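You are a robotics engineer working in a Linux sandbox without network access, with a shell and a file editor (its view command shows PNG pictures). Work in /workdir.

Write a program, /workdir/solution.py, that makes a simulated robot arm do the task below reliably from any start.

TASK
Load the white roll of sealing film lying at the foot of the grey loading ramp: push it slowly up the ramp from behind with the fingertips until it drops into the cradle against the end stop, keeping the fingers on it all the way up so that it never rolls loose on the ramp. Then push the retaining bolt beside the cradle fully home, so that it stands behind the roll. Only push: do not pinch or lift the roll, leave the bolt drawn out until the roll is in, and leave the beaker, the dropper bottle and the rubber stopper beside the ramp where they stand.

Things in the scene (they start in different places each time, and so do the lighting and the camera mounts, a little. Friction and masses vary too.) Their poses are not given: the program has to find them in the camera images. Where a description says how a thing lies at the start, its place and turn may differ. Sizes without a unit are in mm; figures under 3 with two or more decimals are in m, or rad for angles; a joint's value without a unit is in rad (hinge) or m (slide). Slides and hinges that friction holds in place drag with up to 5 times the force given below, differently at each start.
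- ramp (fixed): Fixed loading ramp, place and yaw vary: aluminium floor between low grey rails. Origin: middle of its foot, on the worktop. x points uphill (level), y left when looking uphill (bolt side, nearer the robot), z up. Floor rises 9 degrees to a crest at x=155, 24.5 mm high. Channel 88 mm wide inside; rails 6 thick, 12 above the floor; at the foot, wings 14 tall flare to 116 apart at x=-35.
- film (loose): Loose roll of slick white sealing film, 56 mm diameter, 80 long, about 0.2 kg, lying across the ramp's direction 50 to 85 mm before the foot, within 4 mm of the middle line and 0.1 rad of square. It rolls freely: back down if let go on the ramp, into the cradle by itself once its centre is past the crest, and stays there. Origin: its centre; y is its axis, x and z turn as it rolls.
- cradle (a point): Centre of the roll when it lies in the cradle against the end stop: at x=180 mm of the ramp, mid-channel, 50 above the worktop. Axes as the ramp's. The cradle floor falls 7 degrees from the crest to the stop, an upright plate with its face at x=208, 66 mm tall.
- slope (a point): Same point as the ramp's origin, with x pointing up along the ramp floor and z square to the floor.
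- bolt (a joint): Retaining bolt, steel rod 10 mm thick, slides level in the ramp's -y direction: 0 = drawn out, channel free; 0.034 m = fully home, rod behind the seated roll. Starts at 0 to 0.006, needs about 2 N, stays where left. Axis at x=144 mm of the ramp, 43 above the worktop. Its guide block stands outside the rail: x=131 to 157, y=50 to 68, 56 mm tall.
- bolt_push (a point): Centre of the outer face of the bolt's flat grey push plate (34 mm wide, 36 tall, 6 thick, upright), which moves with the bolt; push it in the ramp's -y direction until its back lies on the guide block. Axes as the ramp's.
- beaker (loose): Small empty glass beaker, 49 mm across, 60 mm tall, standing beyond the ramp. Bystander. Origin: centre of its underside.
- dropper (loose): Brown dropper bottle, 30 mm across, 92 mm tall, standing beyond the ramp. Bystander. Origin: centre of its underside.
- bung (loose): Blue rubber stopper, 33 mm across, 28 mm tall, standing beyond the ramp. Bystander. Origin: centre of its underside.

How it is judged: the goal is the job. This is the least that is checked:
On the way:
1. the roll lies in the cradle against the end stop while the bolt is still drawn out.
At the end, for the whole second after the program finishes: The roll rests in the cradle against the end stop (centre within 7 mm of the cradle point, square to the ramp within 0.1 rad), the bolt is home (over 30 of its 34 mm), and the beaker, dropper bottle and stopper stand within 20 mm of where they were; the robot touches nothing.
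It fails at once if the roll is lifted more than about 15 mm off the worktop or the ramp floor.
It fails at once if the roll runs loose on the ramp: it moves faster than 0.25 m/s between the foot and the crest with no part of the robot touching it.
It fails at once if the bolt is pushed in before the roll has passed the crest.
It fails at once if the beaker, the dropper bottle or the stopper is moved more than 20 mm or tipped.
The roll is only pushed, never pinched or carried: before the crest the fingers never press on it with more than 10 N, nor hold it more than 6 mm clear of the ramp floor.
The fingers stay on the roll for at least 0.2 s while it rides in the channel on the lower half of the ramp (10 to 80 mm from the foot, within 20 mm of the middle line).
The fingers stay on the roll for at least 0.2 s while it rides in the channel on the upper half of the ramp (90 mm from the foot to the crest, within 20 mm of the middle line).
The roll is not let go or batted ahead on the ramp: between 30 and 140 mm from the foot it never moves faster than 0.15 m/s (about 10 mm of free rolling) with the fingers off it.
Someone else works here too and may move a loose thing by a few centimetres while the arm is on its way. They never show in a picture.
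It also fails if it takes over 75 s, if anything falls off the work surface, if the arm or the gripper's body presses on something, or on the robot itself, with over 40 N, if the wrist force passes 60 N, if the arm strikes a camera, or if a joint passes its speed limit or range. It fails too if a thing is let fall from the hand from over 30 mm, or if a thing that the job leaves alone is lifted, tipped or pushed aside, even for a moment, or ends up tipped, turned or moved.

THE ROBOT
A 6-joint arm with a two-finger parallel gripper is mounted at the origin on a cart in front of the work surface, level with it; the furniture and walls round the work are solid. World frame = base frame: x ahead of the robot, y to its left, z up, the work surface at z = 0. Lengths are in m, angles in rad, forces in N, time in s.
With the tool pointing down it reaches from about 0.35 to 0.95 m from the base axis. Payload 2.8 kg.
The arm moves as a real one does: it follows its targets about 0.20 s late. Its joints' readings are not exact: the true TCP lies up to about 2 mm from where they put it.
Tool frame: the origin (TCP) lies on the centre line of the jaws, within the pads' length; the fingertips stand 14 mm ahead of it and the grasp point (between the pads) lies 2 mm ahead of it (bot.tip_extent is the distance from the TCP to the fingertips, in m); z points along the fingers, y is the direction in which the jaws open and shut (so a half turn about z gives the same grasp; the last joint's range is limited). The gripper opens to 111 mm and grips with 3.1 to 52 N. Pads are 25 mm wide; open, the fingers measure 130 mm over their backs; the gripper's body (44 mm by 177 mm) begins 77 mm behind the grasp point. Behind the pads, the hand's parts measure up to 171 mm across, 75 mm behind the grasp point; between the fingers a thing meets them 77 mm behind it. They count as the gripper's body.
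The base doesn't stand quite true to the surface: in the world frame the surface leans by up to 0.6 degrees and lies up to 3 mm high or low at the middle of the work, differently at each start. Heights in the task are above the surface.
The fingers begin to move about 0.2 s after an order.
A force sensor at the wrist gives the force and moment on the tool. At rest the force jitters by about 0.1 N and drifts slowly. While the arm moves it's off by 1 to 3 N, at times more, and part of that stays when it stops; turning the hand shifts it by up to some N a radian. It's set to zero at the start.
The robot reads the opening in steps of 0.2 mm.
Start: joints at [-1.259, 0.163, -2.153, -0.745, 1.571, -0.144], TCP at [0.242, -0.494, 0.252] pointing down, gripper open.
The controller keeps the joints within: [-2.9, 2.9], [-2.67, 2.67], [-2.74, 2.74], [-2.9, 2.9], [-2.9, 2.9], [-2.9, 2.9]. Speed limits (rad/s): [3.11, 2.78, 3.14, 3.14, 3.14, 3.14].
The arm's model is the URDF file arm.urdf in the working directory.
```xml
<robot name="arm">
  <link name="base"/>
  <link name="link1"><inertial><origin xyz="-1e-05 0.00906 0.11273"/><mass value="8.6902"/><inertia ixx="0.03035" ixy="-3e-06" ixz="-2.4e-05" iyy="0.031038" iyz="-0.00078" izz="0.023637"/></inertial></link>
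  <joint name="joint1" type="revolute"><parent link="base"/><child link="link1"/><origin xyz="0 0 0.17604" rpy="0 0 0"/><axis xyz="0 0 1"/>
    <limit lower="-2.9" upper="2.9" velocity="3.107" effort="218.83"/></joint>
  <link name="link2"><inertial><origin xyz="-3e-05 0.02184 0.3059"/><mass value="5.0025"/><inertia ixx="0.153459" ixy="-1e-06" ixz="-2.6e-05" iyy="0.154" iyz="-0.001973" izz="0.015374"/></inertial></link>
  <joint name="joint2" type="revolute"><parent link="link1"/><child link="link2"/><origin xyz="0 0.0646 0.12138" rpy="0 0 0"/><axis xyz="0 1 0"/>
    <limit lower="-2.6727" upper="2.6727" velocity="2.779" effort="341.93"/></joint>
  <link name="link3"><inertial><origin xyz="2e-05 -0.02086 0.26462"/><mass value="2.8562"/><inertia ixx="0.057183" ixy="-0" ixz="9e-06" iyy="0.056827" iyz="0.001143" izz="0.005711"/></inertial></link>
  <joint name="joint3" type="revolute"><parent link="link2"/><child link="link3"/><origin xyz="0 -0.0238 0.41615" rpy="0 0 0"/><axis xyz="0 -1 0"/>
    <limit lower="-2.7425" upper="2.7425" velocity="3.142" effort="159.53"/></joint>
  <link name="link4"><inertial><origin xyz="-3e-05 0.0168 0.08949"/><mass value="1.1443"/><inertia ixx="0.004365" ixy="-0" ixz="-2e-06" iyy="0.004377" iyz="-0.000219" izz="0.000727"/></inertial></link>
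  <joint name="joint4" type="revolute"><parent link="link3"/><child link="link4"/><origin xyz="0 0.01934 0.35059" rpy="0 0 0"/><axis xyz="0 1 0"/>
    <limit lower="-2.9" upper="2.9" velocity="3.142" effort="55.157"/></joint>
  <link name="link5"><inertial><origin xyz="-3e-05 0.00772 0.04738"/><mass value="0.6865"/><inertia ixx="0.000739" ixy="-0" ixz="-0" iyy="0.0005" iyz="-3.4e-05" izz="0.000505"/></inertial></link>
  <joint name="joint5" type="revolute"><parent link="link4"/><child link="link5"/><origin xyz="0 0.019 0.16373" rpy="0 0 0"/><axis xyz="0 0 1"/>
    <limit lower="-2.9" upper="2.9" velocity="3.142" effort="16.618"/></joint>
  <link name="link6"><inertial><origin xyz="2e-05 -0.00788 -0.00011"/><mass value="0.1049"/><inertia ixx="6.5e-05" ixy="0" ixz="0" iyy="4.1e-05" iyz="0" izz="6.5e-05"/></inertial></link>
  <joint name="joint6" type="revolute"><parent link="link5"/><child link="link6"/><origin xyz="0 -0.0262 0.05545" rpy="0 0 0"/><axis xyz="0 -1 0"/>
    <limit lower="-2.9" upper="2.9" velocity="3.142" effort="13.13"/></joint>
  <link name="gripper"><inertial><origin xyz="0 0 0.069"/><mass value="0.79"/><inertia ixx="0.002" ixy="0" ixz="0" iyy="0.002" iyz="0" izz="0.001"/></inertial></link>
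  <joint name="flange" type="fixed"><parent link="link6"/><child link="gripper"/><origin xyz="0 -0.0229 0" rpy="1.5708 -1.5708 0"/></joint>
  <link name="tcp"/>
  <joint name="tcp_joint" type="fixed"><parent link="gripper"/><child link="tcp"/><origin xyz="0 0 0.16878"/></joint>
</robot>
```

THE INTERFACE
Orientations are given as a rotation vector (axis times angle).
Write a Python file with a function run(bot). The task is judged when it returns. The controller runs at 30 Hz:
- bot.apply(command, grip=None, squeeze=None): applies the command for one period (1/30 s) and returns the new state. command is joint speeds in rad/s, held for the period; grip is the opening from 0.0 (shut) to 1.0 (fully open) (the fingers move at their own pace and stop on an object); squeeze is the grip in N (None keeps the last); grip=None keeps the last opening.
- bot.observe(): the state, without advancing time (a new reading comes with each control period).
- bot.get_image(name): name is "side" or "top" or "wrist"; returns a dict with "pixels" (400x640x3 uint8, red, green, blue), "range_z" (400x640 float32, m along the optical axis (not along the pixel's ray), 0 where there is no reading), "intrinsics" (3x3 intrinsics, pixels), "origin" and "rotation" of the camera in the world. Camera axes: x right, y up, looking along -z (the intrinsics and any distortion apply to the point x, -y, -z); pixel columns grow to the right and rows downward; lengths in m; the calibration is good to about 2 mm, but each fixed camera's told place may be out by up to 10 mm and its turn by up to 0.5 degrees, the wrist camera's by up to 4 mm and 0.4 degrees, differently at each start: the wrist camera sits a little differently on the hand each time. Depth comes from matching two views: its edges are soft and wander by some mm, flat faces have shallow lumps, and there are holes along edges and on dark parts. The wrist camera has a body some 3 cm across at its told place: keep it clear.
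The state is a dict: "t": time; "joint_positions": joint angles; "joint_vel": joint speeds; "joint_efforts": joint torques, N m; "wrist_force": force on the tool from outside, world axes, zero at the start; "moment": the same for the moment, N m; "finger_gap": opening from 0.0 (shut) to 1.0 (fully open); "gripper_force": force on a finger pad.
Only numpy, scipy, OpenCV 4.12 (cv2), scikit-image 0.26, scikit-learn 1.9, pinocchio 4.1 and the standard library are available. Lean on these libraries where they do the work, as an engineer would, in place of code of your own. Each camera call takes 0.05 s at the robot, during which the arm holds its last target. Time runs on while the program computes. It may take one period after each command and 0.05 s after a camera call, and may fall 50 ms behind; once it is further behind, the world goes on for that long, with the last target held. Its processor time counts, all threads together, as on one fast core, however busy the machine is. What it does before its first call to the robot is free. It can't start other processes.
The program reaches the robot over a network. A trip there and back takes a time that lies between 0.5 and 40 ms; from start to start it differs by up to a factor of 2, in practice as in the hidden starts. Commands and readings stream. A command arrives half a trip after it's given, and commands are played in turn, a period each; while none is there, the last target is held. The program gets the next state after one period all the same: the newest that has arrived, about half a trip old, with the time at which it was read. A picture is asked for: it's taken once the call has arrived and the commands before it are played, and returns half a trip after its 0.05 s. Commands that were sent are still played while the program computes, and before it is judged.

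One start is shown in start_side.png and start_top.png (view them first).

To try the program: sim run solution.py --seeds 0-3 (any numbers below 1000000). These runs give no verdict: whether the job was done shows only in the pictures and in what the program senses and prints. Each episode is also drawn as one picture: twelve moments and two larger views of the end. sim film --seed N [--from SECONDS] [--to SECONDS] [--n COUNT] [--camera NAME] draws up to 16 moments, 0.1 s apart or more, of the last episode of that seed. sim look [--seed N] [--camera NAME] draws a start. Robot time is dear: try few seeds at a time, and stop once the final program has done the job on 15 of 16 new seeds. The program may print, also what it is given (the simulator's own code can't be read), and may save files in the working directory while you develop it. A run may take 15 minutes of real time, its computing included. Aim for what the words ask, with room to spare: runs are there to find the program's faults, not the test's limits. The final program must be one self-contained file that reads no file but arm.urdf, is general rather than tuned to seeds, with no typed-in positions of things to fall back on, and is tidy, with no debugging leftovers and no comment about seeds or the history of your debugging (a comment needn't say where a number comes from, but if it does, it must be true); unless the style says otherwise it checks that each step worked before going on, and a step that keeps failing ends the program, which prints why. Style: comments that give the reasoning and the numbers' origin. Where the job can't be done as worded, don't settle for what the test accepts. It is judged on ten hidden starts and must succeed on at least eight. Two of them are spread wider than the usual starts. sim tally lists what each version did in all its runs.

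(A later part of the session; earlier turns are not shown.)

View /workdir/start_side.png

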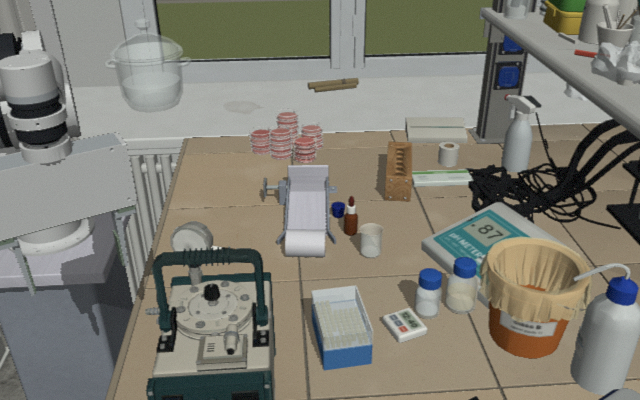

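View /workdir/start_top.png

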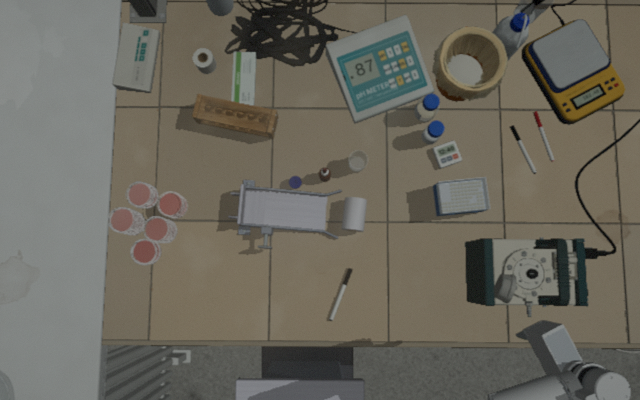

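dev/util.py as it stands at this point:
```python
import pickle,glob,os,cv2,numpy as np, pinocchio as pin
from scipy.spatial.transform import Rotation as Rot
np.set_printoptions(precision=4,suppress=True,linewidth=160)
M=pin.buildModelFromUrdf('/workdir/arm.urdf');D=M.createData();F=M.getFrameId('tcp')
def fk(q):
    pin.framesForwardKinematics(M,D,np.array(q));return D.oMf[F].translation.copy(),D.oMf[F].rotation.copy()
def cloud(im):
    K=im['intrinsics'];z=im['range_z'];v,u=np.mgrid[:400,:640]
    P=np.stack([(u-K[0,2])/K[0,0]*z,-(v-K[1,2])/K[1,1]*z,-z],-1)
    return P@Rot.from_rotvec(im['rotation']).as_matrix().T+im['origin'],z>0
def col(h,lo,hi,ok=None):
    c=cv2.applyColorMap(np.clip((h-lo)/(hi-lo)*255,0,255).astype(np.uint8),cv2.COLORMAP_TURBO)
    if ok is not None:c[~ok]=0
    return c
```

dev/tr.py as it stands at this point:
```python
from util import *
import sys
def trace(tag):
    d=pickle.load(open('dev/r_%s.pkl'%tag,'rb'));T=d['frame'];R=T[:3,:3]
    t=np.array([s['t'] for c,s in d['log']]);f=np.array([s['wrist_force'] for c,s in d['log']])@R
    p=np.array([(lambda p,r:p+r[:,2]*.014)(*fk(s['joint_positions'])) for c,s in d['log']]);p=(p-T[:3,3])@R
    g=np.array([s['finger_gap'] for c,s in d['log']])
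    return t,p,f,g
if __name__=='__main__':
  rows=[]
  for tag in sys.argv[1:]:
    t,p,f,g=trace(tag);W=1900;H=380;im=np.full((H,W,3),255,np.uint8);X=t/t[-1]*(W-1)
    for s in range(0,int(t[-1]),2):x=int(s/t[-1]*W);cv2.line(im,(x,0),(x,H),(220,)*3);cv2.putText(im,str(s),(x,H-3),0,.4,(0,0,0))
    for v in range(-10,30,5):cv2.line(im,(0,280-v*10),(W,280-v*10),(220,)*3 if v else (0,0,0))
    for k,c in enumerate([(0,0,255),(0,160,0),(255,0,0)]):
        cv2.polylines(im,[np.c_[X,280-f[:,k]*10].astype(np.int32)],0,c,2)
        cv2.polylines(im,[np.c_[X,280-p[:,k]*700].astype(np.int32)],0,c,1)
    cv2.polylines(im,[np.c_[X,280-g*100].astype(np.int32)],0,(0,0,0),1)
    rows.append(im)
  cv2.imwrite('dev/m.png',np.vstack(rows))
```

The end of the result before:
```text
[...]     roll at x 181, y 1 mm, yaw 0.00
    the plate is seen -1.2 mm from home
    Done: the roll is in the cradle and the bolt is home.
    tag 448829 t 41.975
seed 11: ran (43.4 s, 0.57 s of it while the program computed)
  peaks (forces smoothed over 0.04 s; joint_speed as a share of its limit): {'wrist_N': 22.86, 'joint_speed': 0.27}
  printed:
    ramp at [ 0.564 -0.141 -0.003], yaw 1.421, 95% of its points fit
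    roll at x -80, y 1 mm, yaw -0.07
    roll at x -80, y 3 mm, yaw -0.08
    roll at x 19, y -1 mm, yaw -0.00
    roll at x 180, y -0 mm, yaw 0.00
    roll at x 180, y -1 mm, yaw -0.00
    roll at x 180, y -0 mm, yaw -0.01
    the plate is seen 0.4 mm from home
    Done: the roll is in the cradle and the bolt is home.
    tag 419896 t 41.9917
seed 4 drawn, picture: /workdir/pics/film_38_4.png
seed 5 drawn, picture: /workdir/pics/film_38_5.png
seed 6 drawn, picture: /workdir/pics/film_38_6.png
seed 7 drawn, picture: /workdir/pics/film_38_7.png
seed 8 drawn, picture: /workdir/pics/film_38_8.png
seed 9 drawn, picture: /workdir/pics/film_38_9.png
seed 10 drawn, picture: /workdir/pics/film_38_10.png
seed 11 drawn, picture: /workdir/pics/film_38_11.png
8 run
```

```bash
cd /workdir; cat > dev/an.py <<'E'
from util import *
import sys;sys.path.insert(0,'/workdir')
import solution as S
from tr import trace
from scipy.ndimage import median_filter
tiles=[]
def ortho(im,T):
    K=im['intrinsics'];x,y=np.meshgrid(np.arange(-.16,.24,.001),np.arange(-.18,.12,.001))
    P=np.stack([x,y,x*0+.02],-1)@T.rotation.T+T.translation
    c=(P-im['origin'])@Rot.from_rotvec(im['rotation']).as_matrix()
    return cv2.remap(im['pixels'][...,::-1],np.float32(K[0,2]+K[0,0]*c[...,0]/-c[...,2]),np.float32(K[1,2]-K[1,1]*c[...,1]/-c[...,2]),cv2.INTER_CUBIC)
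for tag in sys.argv[1:]:
    d=pickle.load(open('dev/r_%s.pkl'%tag,'rb'));T=pin.SE3(d['frame'])
    t,p,f,g=trace(tag)
    low=(p[:,2]<.05)&(abs(p[:,1])<.05)&(t>8)
    i0=np.argmax(low);z=f[i0-8:i0].mean(0);n=np.linalg.norm(f-z,axis=1)
    cl=low&(p[:,0]>-.03)&(p[:,0]<.105)
    v=np.gradient(median_filter(p[:,0],3),t)
    out='%s roll peak %.1f N, climb fx mean %.2f, speed max %.3f, tip z min %.4f, bolt fy %.1f'%(tag,n[low].max(),(f-z)[cl,0].mean(),np.percentile(v[cl],98),p[low,2].min(),f[:,1].max())
    # tall things beyond the ramp in each picture
    print(out)
    for nme,i,im in d['ims']:
        q=S.into(T,S.point_cloud(im,.012 if nme=='wrist' else 9))
        r=[]
        for box in (((-.13,-.035),(-.19,-.065),(.012,.065)),((-.03,.05),(-.16,-.068),(.04,.095)),((.055,.15),(-.13,-.056),(.024,.032))):
            c=S.crop(q,*box);r.append(np.round(np.percentile(c[:,:2],[3,97],axis=0).mean(0)*1000).astype(int) if len(c)>25 else None)
        c=S.crop(q,(-.14,-.02),(-.06,.06),(.045,.065))
        if nme=='top':print('   top',*r,'roll',np.round(c[:,:2].mean(0)*1000) if len(c) else None)
    tiles.append([ortho(im,T) for nme,i,im in d['ims'] if nme=='top'])
if len(tiles[0])>1:
    ts=[np.hstack(t) for t in tiles]
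    cv2.imwrite('dev/m.png',np.vstack([np.hstack(ts[i:i+2]) for i in range(0,len(ts),2)]))
E
python3 dev/an.py 458738 426703 442378 441706 430039 435899 448829 419896
```

View /workdir/pics/film_38_9.png

```bash
cd /workdir; cat solution.py
```

```text
458738 roll peak 2.0 N, climb fx mean -1.23, speed max 0.025, tip z min 0.0189, bolt fy 19.3
   top [ -54 -125] [ 13 -83] None roll [-60.   7.]
426703 roll peak 2.4 N, climb fx mean -1.32, speed max 0.025, tip z min 0.0174, bolt fy 19.3
   top [ -71 -123] [ 13 -87] None roll [-82.  -5.]
442378 roll peak 1.3 N, climb fx mean -0.40, speed max 0.026, tip z min 0.0176, bolt fy 21.5
   top [ -59 -144] [ -3 -93] [ 78 -78] roll [-53.   0.]
441706 roll peak 1.5 N, climb fx mean -0.85, speed max 0.025, tip z min 0.0175, bolt fy 21.7
   top [ -74 -120] [   9 -103] [114 -74] roll [-72.   2.]
430039 roll peak 1.4 N, climb fx mean -0.62, speed max 0.025, tip z min 0.0174, bolt fy 17.8
   top [ -84 -139] [   4 -108] [ 83 -71] roll [-55.   1.]
435899 roll peak 2.3 N, climb fx mean -1.41, speed max 0.025, tip z min 0.0166, bolt fy 21.4
   top [ -79 -157] [   2 -101] [113 -75] roll [-54.  -6.]
448829 roll peak 1.9 N, climb fx mean -1.22, speed max 0.026, tip z min 0.0175, bolt fy 19.0
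   top [ -61 -125] [ 21 -94] [ 90 -73] roll [-59.   0.]
419896 roll peak 1.4 N, climb fx mean -0.72, speed max 0.025, tip z min 0.0176, bolt fy 19.1
   top [ -58 -120] [ 19 -95] [ 98 -63] roll [-79.  14.]
```

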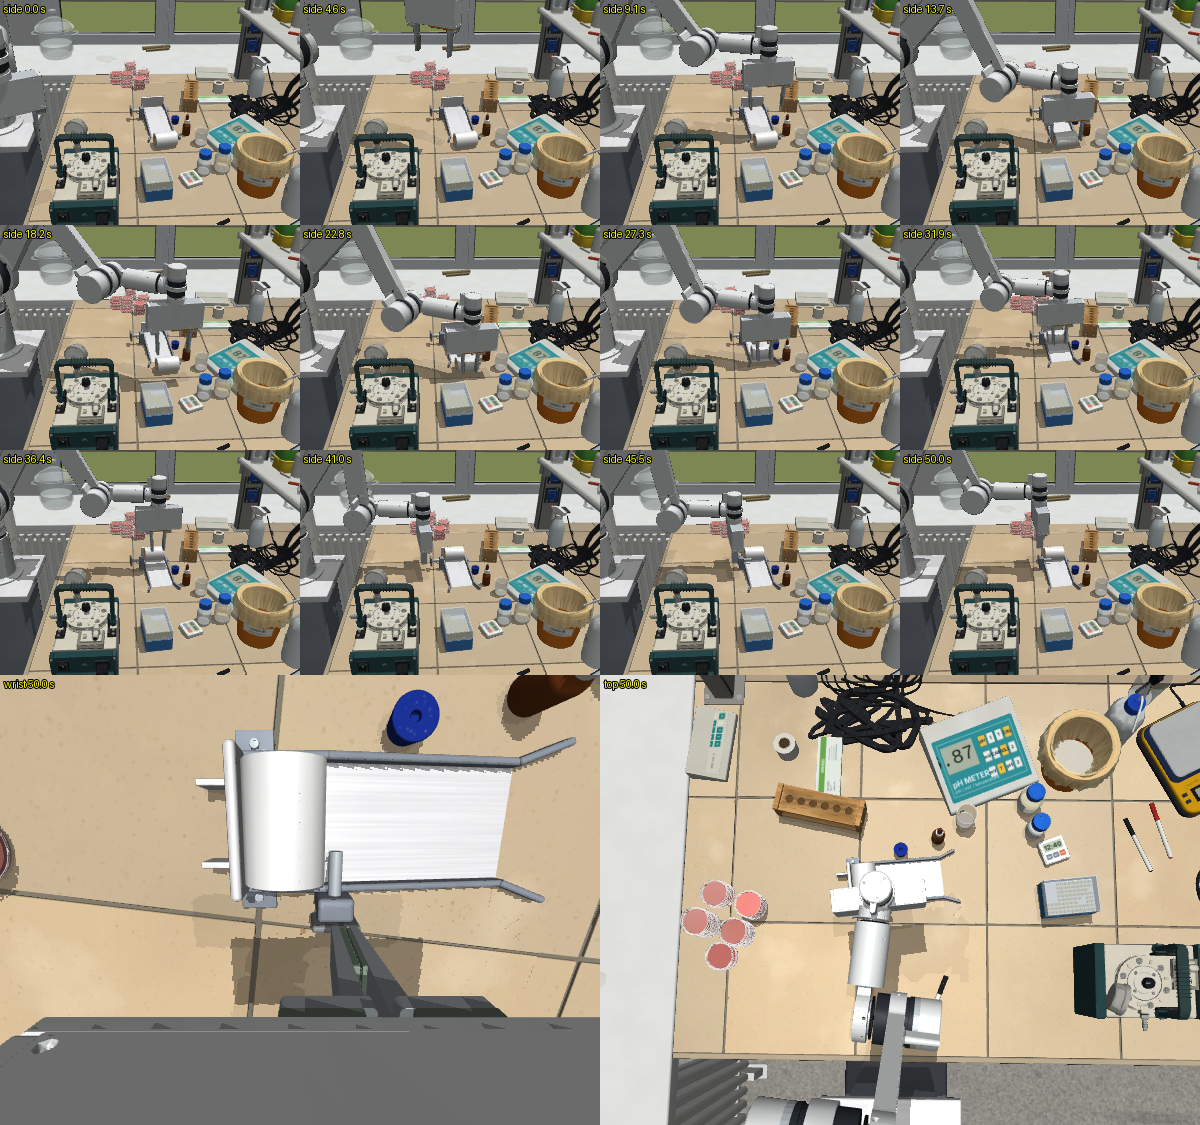

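```text
"""Push a roll of film up a loading ramp into its cradle, then push the retaining bolt home.

The top camera finds the ramp roughly and the wrist camera pins it down; all else is measured
and planned in the ramp's frame (x uphill, y to the bolt side, z up from the worktop).
The hand points straight down throughout and pushes with the fingers' narrow front edges, which
are flat and upright. The wrist camera is on that side, so it sees what is being pushed.
Lengths are in m, angles in rad, forces in N.
"""
from collections import deque, namedtuple

import cv2
import numpy as np
import pinocchio as pin
from scipy.optimize import least_squares
from scipy.spatial.transform import Rotation
from sklearn.cluster import DBSCAN

# Sizes from the task description.
PERIOD = 1 / 30
FULL_GAP = 0.111
FINGER_HALF_WIDTH = 0.0125
FINGER_THICKNESS = 0.0095       # (130 over the backs - 111 between the pads) / 2
BODY_ABOVE_TIPS = 0.087         # the hand's wide parts: 75 behind the grasp point + 12 to the tips
BODY_HALF_SIZE = (0.022, 0.0885)
ROLL_RADIUS, ROLL_LENGTH = 0.028, 0.080
CREST_X, CREST_Z, STOP_X, CRADLE_X = 0.155, 0.0245, 0.208, 0.180
CHANNEL_Y, RAIL_Y = 0.044, 0.050
WING_X = -0.035
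BOLT_X, BLOCK_Y = 0.144, 0.068
PLATE_THICKNESS = 0.006
PLATE_HOME_Y = BLOCK_Y + PLATE_THICKNESS    # the plate's outer face when its back is on the block

# Heights of the fingertips.
TRANSIT_Z = 0.35    # the tallest thing on the way, a pump, stands 0.275 in the top camera's depth
SURVEY_Z = 0.13     # from here one wrist picture holds the whole ramp
HOVER_Z = 0.10      # above the roll in its cradle (78) and the dropper bottle (92)
PUSH_Z = 0.019      # 9 below the roll's axis; keeps the hand's body 14 above the dropper bottle
BOLT_Z = 0.031      # the plate spans 25 to 61, so the fingers bear on both sides of the rod (43)

PUSH_GAP = 0.040        # two contacts 50 apart hold the roll square, and clear each rail by 14
PUSH_SPEED = 0.025      # were the fingers to stop dead, the roll would coast only 0.3 mm uphill
ENTRY_SPEED = 0.018     # slower where the roll may brush a wing
# The channel leaves the roll 4 of play each way. The wings guide in one that is further off, but
# it then catches where they meet the rails: up to 5.5 N was measured at 10 off the middle.
CLEAN_ENTRY, WORST_ENTRY = 0.005, 0.010

ROLL_FORCE = 5.0    # the climb was measured at under 1 N, the sensor errs by up to 3, 10 is too much
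BOLT_FORCE = 16.0   # the bolt drags with up to 5 x 2 N, so this much means that it is at its stop
BUMP_FORCE = 10.0   # in free moves: above the sensor's error, also while the hand turns
TRIES = 3

Roll = namedtuple("Roll", "x y yaw")


class Failure(Exception):
    """A step that could not be made to work; the message says why."""


# ---------------------------------------------------------------- geometry

def planar(x, y, z, yaw):
    return pin.SE3(pin.rpy.rpyToMatrix(0.0, 0.0, yaw), np.array([x, y, z], float))


def heading(frame):
    return np.arctan2(frame.rotation[1, 0], frame.rotation[0, 0])


def into(frame, points):
    """The points' coordinates in the given frame."""
    return (points - frame.translation) @ frame.rotation


def crop(points, x=(-np.inf, np.inf), y=(-np.inf, np.inf), z=(-np.inf, np.inf)):
    low, high = np.transpose([x, y, z])
    return points[np.all((points > low) & (points < high), axis=1)]


def thin(points, count):
    return points[::len(points) // count + 1]


def floor_height(x):
    """Worktop, 9 degrees up to the crest, 7 degrees down to the stop."""
    return np.interp(x, [0, CREST_X, STOP_X], [0, CREST_Z, 0.018])


def ramp_parts(x, y, stop_depth):
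    """The ramp as upright prisms: for each, its bounds (value, low, high) and its top's height."""
    side = np.abs(y)
    rail_top = floor_height(np.minimum(x, CREST_X)) + 0.012     # level beyond the crest
    flare = 0.4 * x                                             # wings: 14 outward over 35
    return [
        ([(x, 0, STOP_X), (y, -RAIL_Y, RAIL_Y)], floor_height(x)),
        ([(x, 0, STOP_X), (side, CHANNEL_Y, RAIL_Y)], rail_top),
        ([(x, WING_X, 0), (side + flare, CHANNEL_Y, RAIL_Y)], 0.014),
        ([(x, STOP_X, STOP_X + stop_depth), (y, -RAIL_Y, RAIL_Y)], 0.066),
        ([(x, 0.131, 0.157), (y, RAIL_Y, BLOCK_Y)], 0.056),
    ]


def ramp_height(x, y):
    """The ramp seen from straight above (the stop looks about 6 thick)."""
    return np.max([top * np.all([(v > low) & (v <= high) for v, low, high in bounds], axis=0)
                   for bounds, top in ramp_parts(x, y, 0.006)], axis=0)


def ramp_distance(points):
    """Signed distance to the ramp. The stop is made deep so that only its face can be matched."""
    x, y, z = points.T
    distances = []
    for bounds, top in ramp_parts(x, y, 0.1):
        out = np.array([np.maximum(low - v, v - high) for v, low, high in bounds] + [z - top])
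        distances.append(np.linalg.norm(np.maximum(out, 0), axis=0) + np.minimum(out.max(0), 0))
    return np.min(distances, axis=0)


# ---------------------------------------------------------------- seeing

def point_cloud(image, max_jump=np.inf):
    """World points of the pixels with a depth, less those where it jumps by more than max_jump
    within 3 by 3 pixels: soft edges put these in mid-air, between a thing and its background."""
    depth, k, box = image["range_z"], image["intrinsics"], np.ones((3, 3), np.uint8)
    jump = cv2.dilate(depth, box) - cv2.erode(np.where(depth > 0, depth, depth.max()), box)
    rows, cols = np.nonzero((depth > 0) & (jump < max_jump))
    rays = np.c_[(cols - k[0, 2]) / k[0, 0], (k[1, 2] - rows) / k[1, 1], -np.ones(len(rows))]
    turn = Rotation.from_rotvec(image["rotation"]).as_matrix()
    return (rays * depth[rows, cols, None]) @ turn.T + image["origin"]


def lay_on_worktop(frame, points, noise):
    """The frame, raised and tilted so that its z = 0 is the worktop in these points."""
    near = thin(crop(into(frame, points), z=(-0.025, 0.025)), 20000)
    if len(near) < 500:
        raise Failure("the worktop is not in the picture")
    basis = np.c_[near[:, :2], np.ones(len(near))]
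    error = near[:, 2] - np.median(near[:, 2])
    for band in (3 * noise, 2 * noise, noise, noise):   # ever narrower, to shed what lies on it
        flat = np.abs(error) < band
        plane = np.linalg.lstsq(basis[flat], near[flat, 2], rcond=None)[0]
        error = near[:, 2] - basis @ plane
    tilt = pin.rpy.rpyToMatrix(plane[1], -plane[0], 0.0)
    return frame * pin.SE3(tilt, np.array([0.0, 0.0, plane[2]]))


def search_ramp(points):
    """The ramp's frame to about 2 cm: slide its shape over a height map of the reachable bench."""
    cell, xs, ys = 0.004, (0.25, 1.0), (-0.55, 0.55)
    points = crop(points, xs, ys, (-0.03, np.inf))
    worktop = lay_on_worktop(pin.SE3.Identity(), points, 0.004)
    x, y, z = into(worktop, points).T
    edges = [np.arange(*xs, cell), np.arange(*ys, cell)]
    # Blurring sum and count alike fills the depth's holes from their neighbours.
    total, count = (cv2.GaussianBlur(np.histogram2d(x, y, edges, weights=w)[0], (0, 0), 0.7)
                    for w in (np.minimum(z, 0.1), None))
    heights = np.float32(total / np.maximum(count, 1e-6))

    middle, half = 0.11, 38     # the template turns about mid-ramp; 38 cells hold its corners
    across, along = np.mgrid[-half:half + 1, -half:half + 1] * cell
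    matches = []
    for yaw in np.radians(np.arange(24, 157, 4)):   # those that turn the bolt side to the robot
        u = across * np.cos(yaw) + along * np.sin(yaw) + middle
        v = along * np.cos(yaw) - across * np.sin(yaw)
        shape = cv2.GaussianBlur(np.float32(ramp_height(u, v)), (0, 0), 1)
        # The ramp and a strip of bare worktop round it, short of the roll and the bystanders.
        mask = np.float32((u > -0.015) & (u < 0.235) & (v > -0.062) & (v < 0.075))
        misfit = cv2.matchTemplate(heights, shape, cv2.TM_SQDIFF, mask=mask) / mask.sum()
        i, j = np.unravel_index(misfit.argmin(), misfit.shape)
        matches.append((misfit[i, j], edges[0][i + half], edges[1][j + half], yaw))
    _, x, y, yaw = min(matches)
    return planar(x + cell / 2, y + cell / 2, 0, yaw) * planar(-middle, 0, 0, 0)


def fit_ramp(ramp, points):
    """Refine the ramp's frame on a close view; also gives the share of points that fit."""
    ramp = lay_on_worktop(ramp, points[np.linalg.norm(points - ramp.translation, axis=1) < 0.3],
                          0.002)
    # First wide enough for the top camera's error, then down to the wrist camera's noise.
    for reach, noise in ((0.025, 0.004), (0.006, 0.001)):
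        near = thin(crop(into(ramp, points), (-0.04, 0.235), (-0.1, 0.1), (0.005, 0.07)), 6000)
        near = near[np.abs(ramp_distance(near)) < reach]
        if len(near) < 1000:
            return ramp, 0.0
        fit = least_squares(lambda v: ramp_distance(into(planar(v[0], v[1], 0, v[2]), near)),
                            np.zeros(3), loss="cauchy", f_scale=noise, x_scale=[1, 1, 10])
        ramp = ramp * planar(fit.x[0], fit.x[1], 0, fit.x[2])
    return ramp, np.mean(np.abs(fit.fun) < 0.0015)


def find_roll(points):
    """The roll among points in the ramp's frame, or None: fit a cylinder to each tall patch."""
    points = crop(points, (-0.19, STOP_X - 0.004), (-0.11, 0.11))
    above = points[:, 2] - floor_height(points[:, 0])
    points = thin(points[(above > 0.042) & (above < 0.062)], 4000)  # the roll's top quarter
    if len(points) < 100:
        return None
    labels = DBSCAN(eps=0.004, min_samples=6).fit_predict(points)
    for label in np.argsort(-np.bincount(labels + 1)[1:]):
        patch = points[labels == label]
        if len(patch) < 100:
            break
        x, y, _ = patch.mean(axis=0)
        axis = np.linalg.svd(patch[:, :2] - [x, y], full_matrices=False)[2][0]

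        def off_surface(v):
            local = into(planar(v[0], y, v[1], v[2]), patch)
            return np.hypot(local[:, 0], local[:, 2]) - ROLL_RADIUS

        fit = least_squares(off_surface,
                            [x, floor_height(x) + ROLL_RADIUS, np.arctan(-axis[0] / axis[1])],
                            loss="cauchy", f_scale=0.001, x_scale=[1, 1, 30])
        on = np.abs(fit.fun) < 0.0015
        if on.mean() < 0.7:
            continue
        frame = planar(fit.x[0], y, fit.x[1], fit.x[2])
        ends = np.percentile(into(frame, patch[on])[:, 1], [1, 99])
        # Soft depth edges shave about 2 off each end; nothing else here is as long and as round.
        if abs(np.ptp(ends) + 0.004 - ROLL_LENGTH) < 0.010:
            x, y, _ = frame.act(np.array([0.0, ends.mean(), 0.0]))
            return Roll(x, y, fit.x[2])
    return None


def find_plate(points):
    """The y of the push plate's outer face, from its top edge (61 high, the block is 56)."""
    edge = crop(points, (BOLT_X - 0.015, BOLT_X + 0.015), (0.06, 0.12), (0.0585, 0.065))
    if len(edge) < 20:
        raise Failure("the bolt's push plate is not in the picture")
    return np.median(edge[:, 1]) + PLATE_THICKNESS / 2


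def has_room(points, roll, pose, gap):
    """Whether the hand, at yaw 0, can come down to this pose and miss all but the roll by 3 mm."""
    points = crop(points, z=(0.005, SURVEY_Z - 0.005))      # neither worktop nor the hand itself
    margin = 0.003
    x, y, _ = np.abs(into(planar(roll.x, roll.y, 0, roll.yaw), points)).T
    others = points[(x > ROLL_RADIUS + 2 * margin) | (y > ROLL_LENGTH / 2 + 2 * margin)]
    x, y, z = (others - pose[:3]).T
    finger = ((np.abs(x) < FINGER_HALF_WIDTH + margin) & (z > -margin)
              & (np.abs(np.abs(y) - (gap + FINGER_THICKNESS) / 2) < FINGER_THICKNESS / 2 + margin))
    body = ((np.abs(x) < BODY_HALF_SIZE[0] + margin) & (np.abs(y) < BODY_HALF_SIZE[1] + margin)
            & (z > BODY_ABOVE_TIPS - margin))
    return np.count_nonzero(finger | body) < 20     # a surface gives about a point per square mm


def camera_offset(points):
    """The wrist camera's mounting error, from where it shows the open fingers (tool frame).

    The pads' faces must lie evenly about y = 0 and the front edges at half a finger's width.
    """
    pads = crop(points, (-0.02, 0.02), (-0.075, 0.075), (-0.028, 0.0))
    fingers = [pads[pads[:, 1] * side > 0.04] for side in (1, -1)]
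    if min(map(len, fingers)) < 50:
        raise Failure("the wrist camera does not show both fingers")
    faces = [np.median(crop(finger, x=(-0.008, 0.006))[:, 1]) for finger in fingers]
    edges = [np.percentile(finger[:, 0], 95) for finger in fingers]
    return np.array([np.mean(edges) - FINGER_HALF_WIDTH, np.mean(faces), 0.0])


# ---------------------------------------------------------------- moving

class Hand:
    """The downward-pointing hand. A pose is (x, y, z, yaw) of the point between the fingertips,
    in self.frame; at yaw 0 the fingers' front edges and the camera face that frame's +x."""

    def __init__(self, bot, model):
        self.bot, self.model, self.data = bot, model, model.createData()
        self.tcp = model.getFrameId("tcp")
        self.frame = pin.SE3.Identity()
        self.camera_offset = np.zeros(3)
        self.state = bot.observe()
        self.joints = np.array(self.state["joint_positions"])  # the targets sent so far
        self.forces = deque([self.state["wrist_force"]], maxlen=3)
        self.force_zero = np.zeros(3)

    def tool(self, joints):
        pin.framesForwardKinematics(self.model, self.data, np.asarray(joints))
        return self.data.oMf[self.tcp].copy()

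    def pose(self):
        """The pose last commanded."""
        tool = self.frame.actInv(self.tool(self.joints))
        return np.r_[tool.act(np.array([0.0, 0.0, self.bot.tip_extent])), heading(tool)]

    def tare(self):
        """Take the present force as zero: the sensor's offset wanders as the arm moves."""
        self.force_zero = np.mean(self.forces, axis=0)

    def force(self):
        """Wrist force in self.frame, averaged over 0.1 s."""
        return (np.mean(self.forces, axis=0) - self.force_zero) @ self.frame.rotation

    def solve(self, pose):
        """Joint angles for a pose near the present one, by Newton steps."""
        down = pin.SE3(np.diag([1.0, -1.0, -1.0]), np.array([0.0, 0.0, self.bot.tip_extent]))
        goal, joints = self.frame * planar(*pose) * down, self.joints
        for _ in range(10):
            error = pin.log6(self.tool(joints).actInv(goal)).vector
            if np.abs(error).max() < 1e-6:
                if np.all(np.abs(joints) < self.model.upperPositionLimit - 0.03):
                    return joints
                break
            jacobian = pin.computeFrameJacobian(self.model, self.data, joints, self.tcp)
            joints = joints + np.linalg.solve(jacobian, error)
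        raise Failure(f"the arm cannot reach {np.round(goal.translation, 3)}")

    def step(self, joints, gap=None):
        # Half of the slowest joint's limit; whatever is cut off is made up in the next periods.
        speeds = (joints - self.joints) / PERIOD
        speeds = speeds / max(1.0, np.abs(speeds).max() / 1.4)
        self.state = self.bot.apply(speeds, grip=None if gap is None else gap / FULL_GAP)
        self.joints = self.joints + speeds * PERIOD
        self.forces.append(self.state["wrist_force"])

    def settle(self, seconds=0.5):
        """Hold still; the default covers the arm's 0.2 s lag twice over."""
        for _ in range(round(seconds / PERIOD)):
            self.step(self.joints)

    def order_gap(self, gap):
        """Start the fingers moving; they go on while the arm does."""
        self.step(self.joints, gap)

    def set_gap(self, gap):
        """Hold still until the fingers are at this opening."""
        for _ in range(round(3 / PERIOD)):
            self.step(self.joints, gap)
            if abs(self.state["finger_gap"] * FULL_GAP - gap) < 0.002:
                return
        raise Failure("the fingers do not reach their opening")

    def move(self, *poses, speed, force_limit=np.inf, axes=(0, 1, 2)):
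        """Go through the poses in straight lines. Stops short and returns False if the wrist
        force along the given axes passes force_limit."""
        path = np.array([self.pose(), *poses])
        legs = np.diff(path, axis=0) * [1, 1, 1, speed / 0.9]      # turn at up to 0.9 rad/s
        times = np.r_[0, np.cumsum(np.linalg.norm(legs, axis=1) / speed + 1e-9)]
        # Steady speed, smoothed by a bell 0.4 s long that eases start, corners and stop.
        bell = np.hanning(14)[1:-1]
        clock = np.arange(1 - len(bell), times[-1] / PERIOD + len(bell) + 1) * PERIOD
        track = [np.convolve(np.interp(clock, times, axis), bell / bell.sum(), "valid")
                 for axis in path.T]
        for pose in np.transpose(track):
            self.step(self.solve(pose))
            if np.linalg.norm(self.force()[list(axes)]) > force_limit:
                # The target is ahead of the arm: call it back, or the force would go on rising.
                self.step(np.array(self.state["joint_positions"]))
                return False
        return True

    def travel(self, *poses, speed=0.15):
        """A move on which nothing should be touched."""
        self.tare()
        if not self.move(*poses, speed=speed, force_limit=BUMP_FORCE):
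            raise Failure(f"the hand met something at {np.round(self.pose()[:3], 3)}")

    def lower(self, pose):
        """Go over the pose and come straight down to it; if touched, go back up and say False."""
        above = (*pose[:2], HOVER_Z, pose[3])
        self.travel(above)
        self.tare()
        if self.move(pose, speed=0.07, force_limit=ROLL_FORCE):
            return True
        print("the fingers touched something on the way down")
        self.move(above, speed=0.07)
        return False

    def rise(self, z=HOVER_Z):
        x, y, now, yaw = self.pose()
        self.travel((x, y, max(z, now), yaw))

    def look(self):
        """The wrist camera's points in self.frame, once the arm has come to rest."""
        self.settle()
        points = point_cloud(self.bot.get_image("wrist"), max_jump=0.012)
        tool = self.tool(self.state["joint_positions"])
        return into(self.frame, points - tool.rotation @ self.camera_offset)

    def calibrate_camera(self):
        self.set_gap(FULL_GAP)
        points = self.look()
        self.camera_offset += camera_offset(
            into(self.frame.actInv(self.tool(self.state["joint_positions"])), points))


# ---------------------------------------------------------------- the job

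def survey(hand):
    """Bring the hand over the ramp and make the ramp's frame the hand's."""
    ramp = search_ramp(point_cloud(hand.bot.get_image("top")))
    x, y, _, yaw = hand.pose()
    over = ramp.act(np.array([0.07, 0.0, 0.0]))[:2]
    hand.travel((x, y, TRANSIT_Z, yaw), speed=0.2)
    hand.travel((*over, TRANSIT_Z, heading(ramp)), speed=0.3)
    hand.frame = ramp
    hand.travel((0.07, 0, SURVEY_Z, 0), speed=0.25)
    hand.calibrate_camera()
    for _ in range(TRIES):
        correction, share = fit_ramp(pin.SE3.Identity(), hand.look())
        hand.frame = hand.frame * correction
        if share > 0.8:     # a true fit leaves out only the blurred edges, some 5 % of the points
            print(f"ramp at {np.round(hand.frame.translation, 3)}, yaw {heading(hand.frame):.3f},"
                  f" {share:.0%} of its points fit")
            return
        hand.travel((0.07, 0, SURVEY_Z, 0))
    raise Failure("what the wrist camera sees does not fit the ramp's shape")


def see_roll(hand):
    """The roll and the points it was found in; the roll is None if it is not in view."""
    for _ in range(2):      # the depth's noise and holes differ from picture to picture
        points = hand.look()
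        roll = find_roll(points)
        if roll is not None:
            print(f"roll at x {roll.x * 1000:.0f}, y {roll.y * 1000:.0f} mm, yaw {roll.yaw:.2f}")
            break
    return roll, points


def miss(roll):
    """How far off the middle the roll will reach the foot: on the level it keeps its heading."""
    if roll.x > WING_X / 2:     # its front is between the rails already
        return 0.0
    return abs(roll.y - roll.x * np.tan(roll.yaw))


def in_channel(roll, x):
    """Whether it lies square in the channel with its centre at x (it is measured to about 2)."""
    return (roll is not None and abs(roll.x - x) < 0.005 and abs(roll.y) < 0.007
            and abs(roll.yaw) < 0.06)


def behind(roll_x, y=0.0):
    """The pose in which the fingers just touch a square roll centred at roll_x."""
    z = PUSH_Z + floor_height(min(roll_x, CREST_X))
    return np.array([roll_x - ROLL_RADIUS - FINGER_HALF_WIDTH, y, z, 0.0])


def centring_shift(roll, least):
    """The slide along y, of at least this length, that best lines the roll up with the channel."""
    shifts = np.arange(-0.06, 0.06, 0.0005)
    shifts = shifts[np.abs(shifts) >= least]
    # The flat pad also squares the roll: in trials by some 0.008 rad per mm, up to 0.15 rad.
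    turns = np.minimum(8 * np.abs(shifts), min(0.15, abs(roll.yaw))) * np.sign(roll.yaw)
    return shifts[np.argmin(np.abs(roll.y + shifts - roll.x * np.tan(roll.yaw - turns)))]


def nudge(hand, roll, points, forward):
    """Line the roll up by sliding it along its axis with one pad on its end face. As it rolls
    freely, the pad's friction can take it forward at the same time, if the slide is not too short.

    The jaws stay 16 wider than the roll, so only one finger ever touches it.
    Returns False, without moving, if there is no room for the fingers.
    """
    shift = centring_shift(roll, least=0.002 + 0.3 * forward)
    side = -np.sign(shift)
    skew = FINGER_HALF_WIDTH * abs(np.tan(roll.yaw))
    gap = min(ROLL_LENGTH / np.cos(roll.yaw) + 2 * skew + 0.016, FULL_GAP)
    end_x = roll.x - side * ROLL_LENGTH / 2 * np.sin(roll.yaw)
    end_y = roll.y + side * ROLL_LENGTH / 2 * np.cos(roll.yaw)
    # The fingertips are 4 higher than for pushing, to pass well over the wings (14).
    touch = np.array([end_x, end_y - side * gap / 2, PUSH_Z + 0.004, 0.0])
    outward = np.array([0.0, side, 0.0, 0.0])
    start, finish = touch + outward * (0.006 + skew), touch + [forward, shift, 0, 0]
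    if not all(has_room(points, roll, pose, gap) for pose in np.linspace(start, finish, 5)):
        return False
    print(f"nudging the roll {shift * 1000:.0f} mm sideways and {forward * 1000:.0f} mm forward")
    hand.set_gap(gap)
    if hand.lower(start):
        hand.move(touch, finish, speed=ENTRY_SPEED, force_limit=ROLL_FORCE)
        hand.move(hand.pose() + outward * 0.006, speed=ENTRY_SPEED)
        hand.rise()
    return True


def push_start(roll, points):
    """A free pose just behind the roll, or None. Stands off by 12, less if things are close."""
    skew = (PUSH_GAP / 2 + FINGER_THICKNESS) * abs(np.tan(roll.yaw))    # one end lies further back
    poses = [behind(roll.x - skew - standoff, roll.y) for standoff in (0.012, 0.008, 0.004)]
    return next((pose for pose in poses if has_room(points, roll, pose, PUSH_GAP)), None)


def get_behind_roll(hand):
    """Set the fingers down just behind the roll, with the roll lined up with the channel."""
    # A round costs up to 9 s, so the later ones leave more to the wings.
    for slack in [CLEAN_ENTRY] * 2 + [WORST_ENTRY] * TRIES:
        # From here the open fingers hide nothing of the ground between the foot and 190 before it.
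        hand.order_gap(FULL_GAP)
        hand.travel((-0.14, 0, SURVEY_Z, 0), speed=0.2)
        hand.set_gap(FULL_GAP)
        roll, points = see_roll(hand)
        if roll is None:
            continue
        start = push_start(roll, points)
        if start is None or miss(roll) > slack:
            # Where something stands too close behind it, 20 forward makes room for the fingers.
            if nudge(hand, roll, points, forward=0.02 if start is None else 0.0):
                continue
            if start is None or miss(roll) > WORST_ENTRY:
                raise Failure("the roll needs a nudge, but there is no room for the fingers")
        hand.set_gap(PUSH_GAP)
        if not hand.lower(start):
            continue
        # Someone may have moved the roll meanwhile, so the last word is a look from down here.
        now, _ = see_roll(hand)
        if now is not None and abs(now.y - roll.y) < 0.005 and miss(now) < miss(roll) + 0.003:
            return
        hand.rise()
    raise Failure("the roll was not found lying lined up with the ramp")


def climb(hand):
    """Push the roll up the ramp. Returns where it is last seen; the fingers stay behind it."""
    hand.tare()
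    # Pause 20 up the slope, where its weight holds it on the fingers, to see that it ran in true.
    entered = hand.move(behind(0.0), behind(0.02), speed=ENTRY_SPEED, force_limit=ROLL_FORCE)
    roll, _ = see_roll(hand)
    if entered and in_channel(roll, 0.02):
        # Follow it well over the crest, but stop 8 short of pressing it against the stop.
        hand.move(behind(CREST_X), behind(CRADLE_X - 0.008), speed=PUSH_SPEED,
                  force_limit=ROLL_FORCE)
        roll, _ = see_roll(hand)
    return roll


def load_roll(hand):
    """Bring the roll into the cradle, and the hand up above the ramp."""
    for _ in range(TRIES):
        get_behind_roll(hand)
        start = hand.pose()
        roll = climb(hand)
        if roll is not None and roll.x > CREST_X:
            hand.move(hand.pose() - [0.012, 0, 0, 0], speed=0.05)
            hand.rise()
            return
        # Lifting the fingers here would let it run loose, so lead it back down to the level.
        print("the roll did not go up cleanly: leading it back down")
        on_slope = hand.pose()[0] > behind(0.0)[0]
        hand.move(*([behind(0.0)] if on_slope else []), start, speed=PUSH_SPEED)
        hand.rise()
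    raise Failure("the roll does not go up the ramp")


def inspect_cradle(hand):
    """See that the roll lies against the stop; returns the y of the bolt's plate."""
    for _ in range(TRIES):      # it may still be rocking
        roll, points = see_roll(hand)
        if in_channel(roll, CRADLE_X):
            return find_plate(points)
    raise Failure("the roll is not seen lying in the cradle against the stop")


def at_plate(plate_y, z=BOLT_Z):
    """The pose in which the fingers, turned to face the ramp, touch the plate's outer face."""
    return BOLT_X, plate_y + FINGER_HALF_WIDTH, z, -np.pi / 2


def push_bolt(hand):
    """Push the bolt to its stop with the shut fingers, once the roll is seen to be in."""
    hand.order_gap(0.0)
    plate_y = inspect_cradle(hand)
    hand.set_gap(0.0)
    for _ in range(TRIES):
        if not hand.lower(at_plate(plate_y + 0.012)):
            plate_y = find_plate(hand.look())
            continue
        hand.settle(0.3)
        hand.tare()
        # The arm is stiff and 0.2 s late, so creep the last 4 until the stop is felt. Only the
        # force along the bolt counts: the pads' friction adds as much again across it.
        guard = dict(force_limit=BOLT_FORCE, axes=[1])
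        if hand.move(at_plate(PLATE_HOME_Y + 0.004), speed=0.015, **guard):
            hand.move(at_plate(PLATE_HOME_Y - 0.006), speed=0.003, **guard)
        hand.move(hand.pose() + [0, 0.012, 0, 0], speed=0.05)
        hand.rise()
        hand.travel(at_plate(0.055, HOVER_Z))       # roll and plate both in the picture
        plate_y = inspect_cradle(hand)
        print(f"the plate is seen {(plate_y - PLATE_HOME_Y) * 1000:.1f} mm from home")
        if plate_y < PLATE_HOME_Y + 0.002:          # it is measured to about 2
            return
    raise Failure("the bolt does not go home")


def run(bot):
    cv2.setNumThreads(1)    # all threads' time counts, so more of them gain nothing
    hand = Hand(bot, pin.buildModelFromUrdf("arm.urdf"))
    try:
        survey(hand)
        load_roll(hand)
        push_bolt(hand)
        print("Done: the roll is in the cradle and the bolt is home.")
    except Failure as failure:
        print(f"Stopped: {failure}")
```

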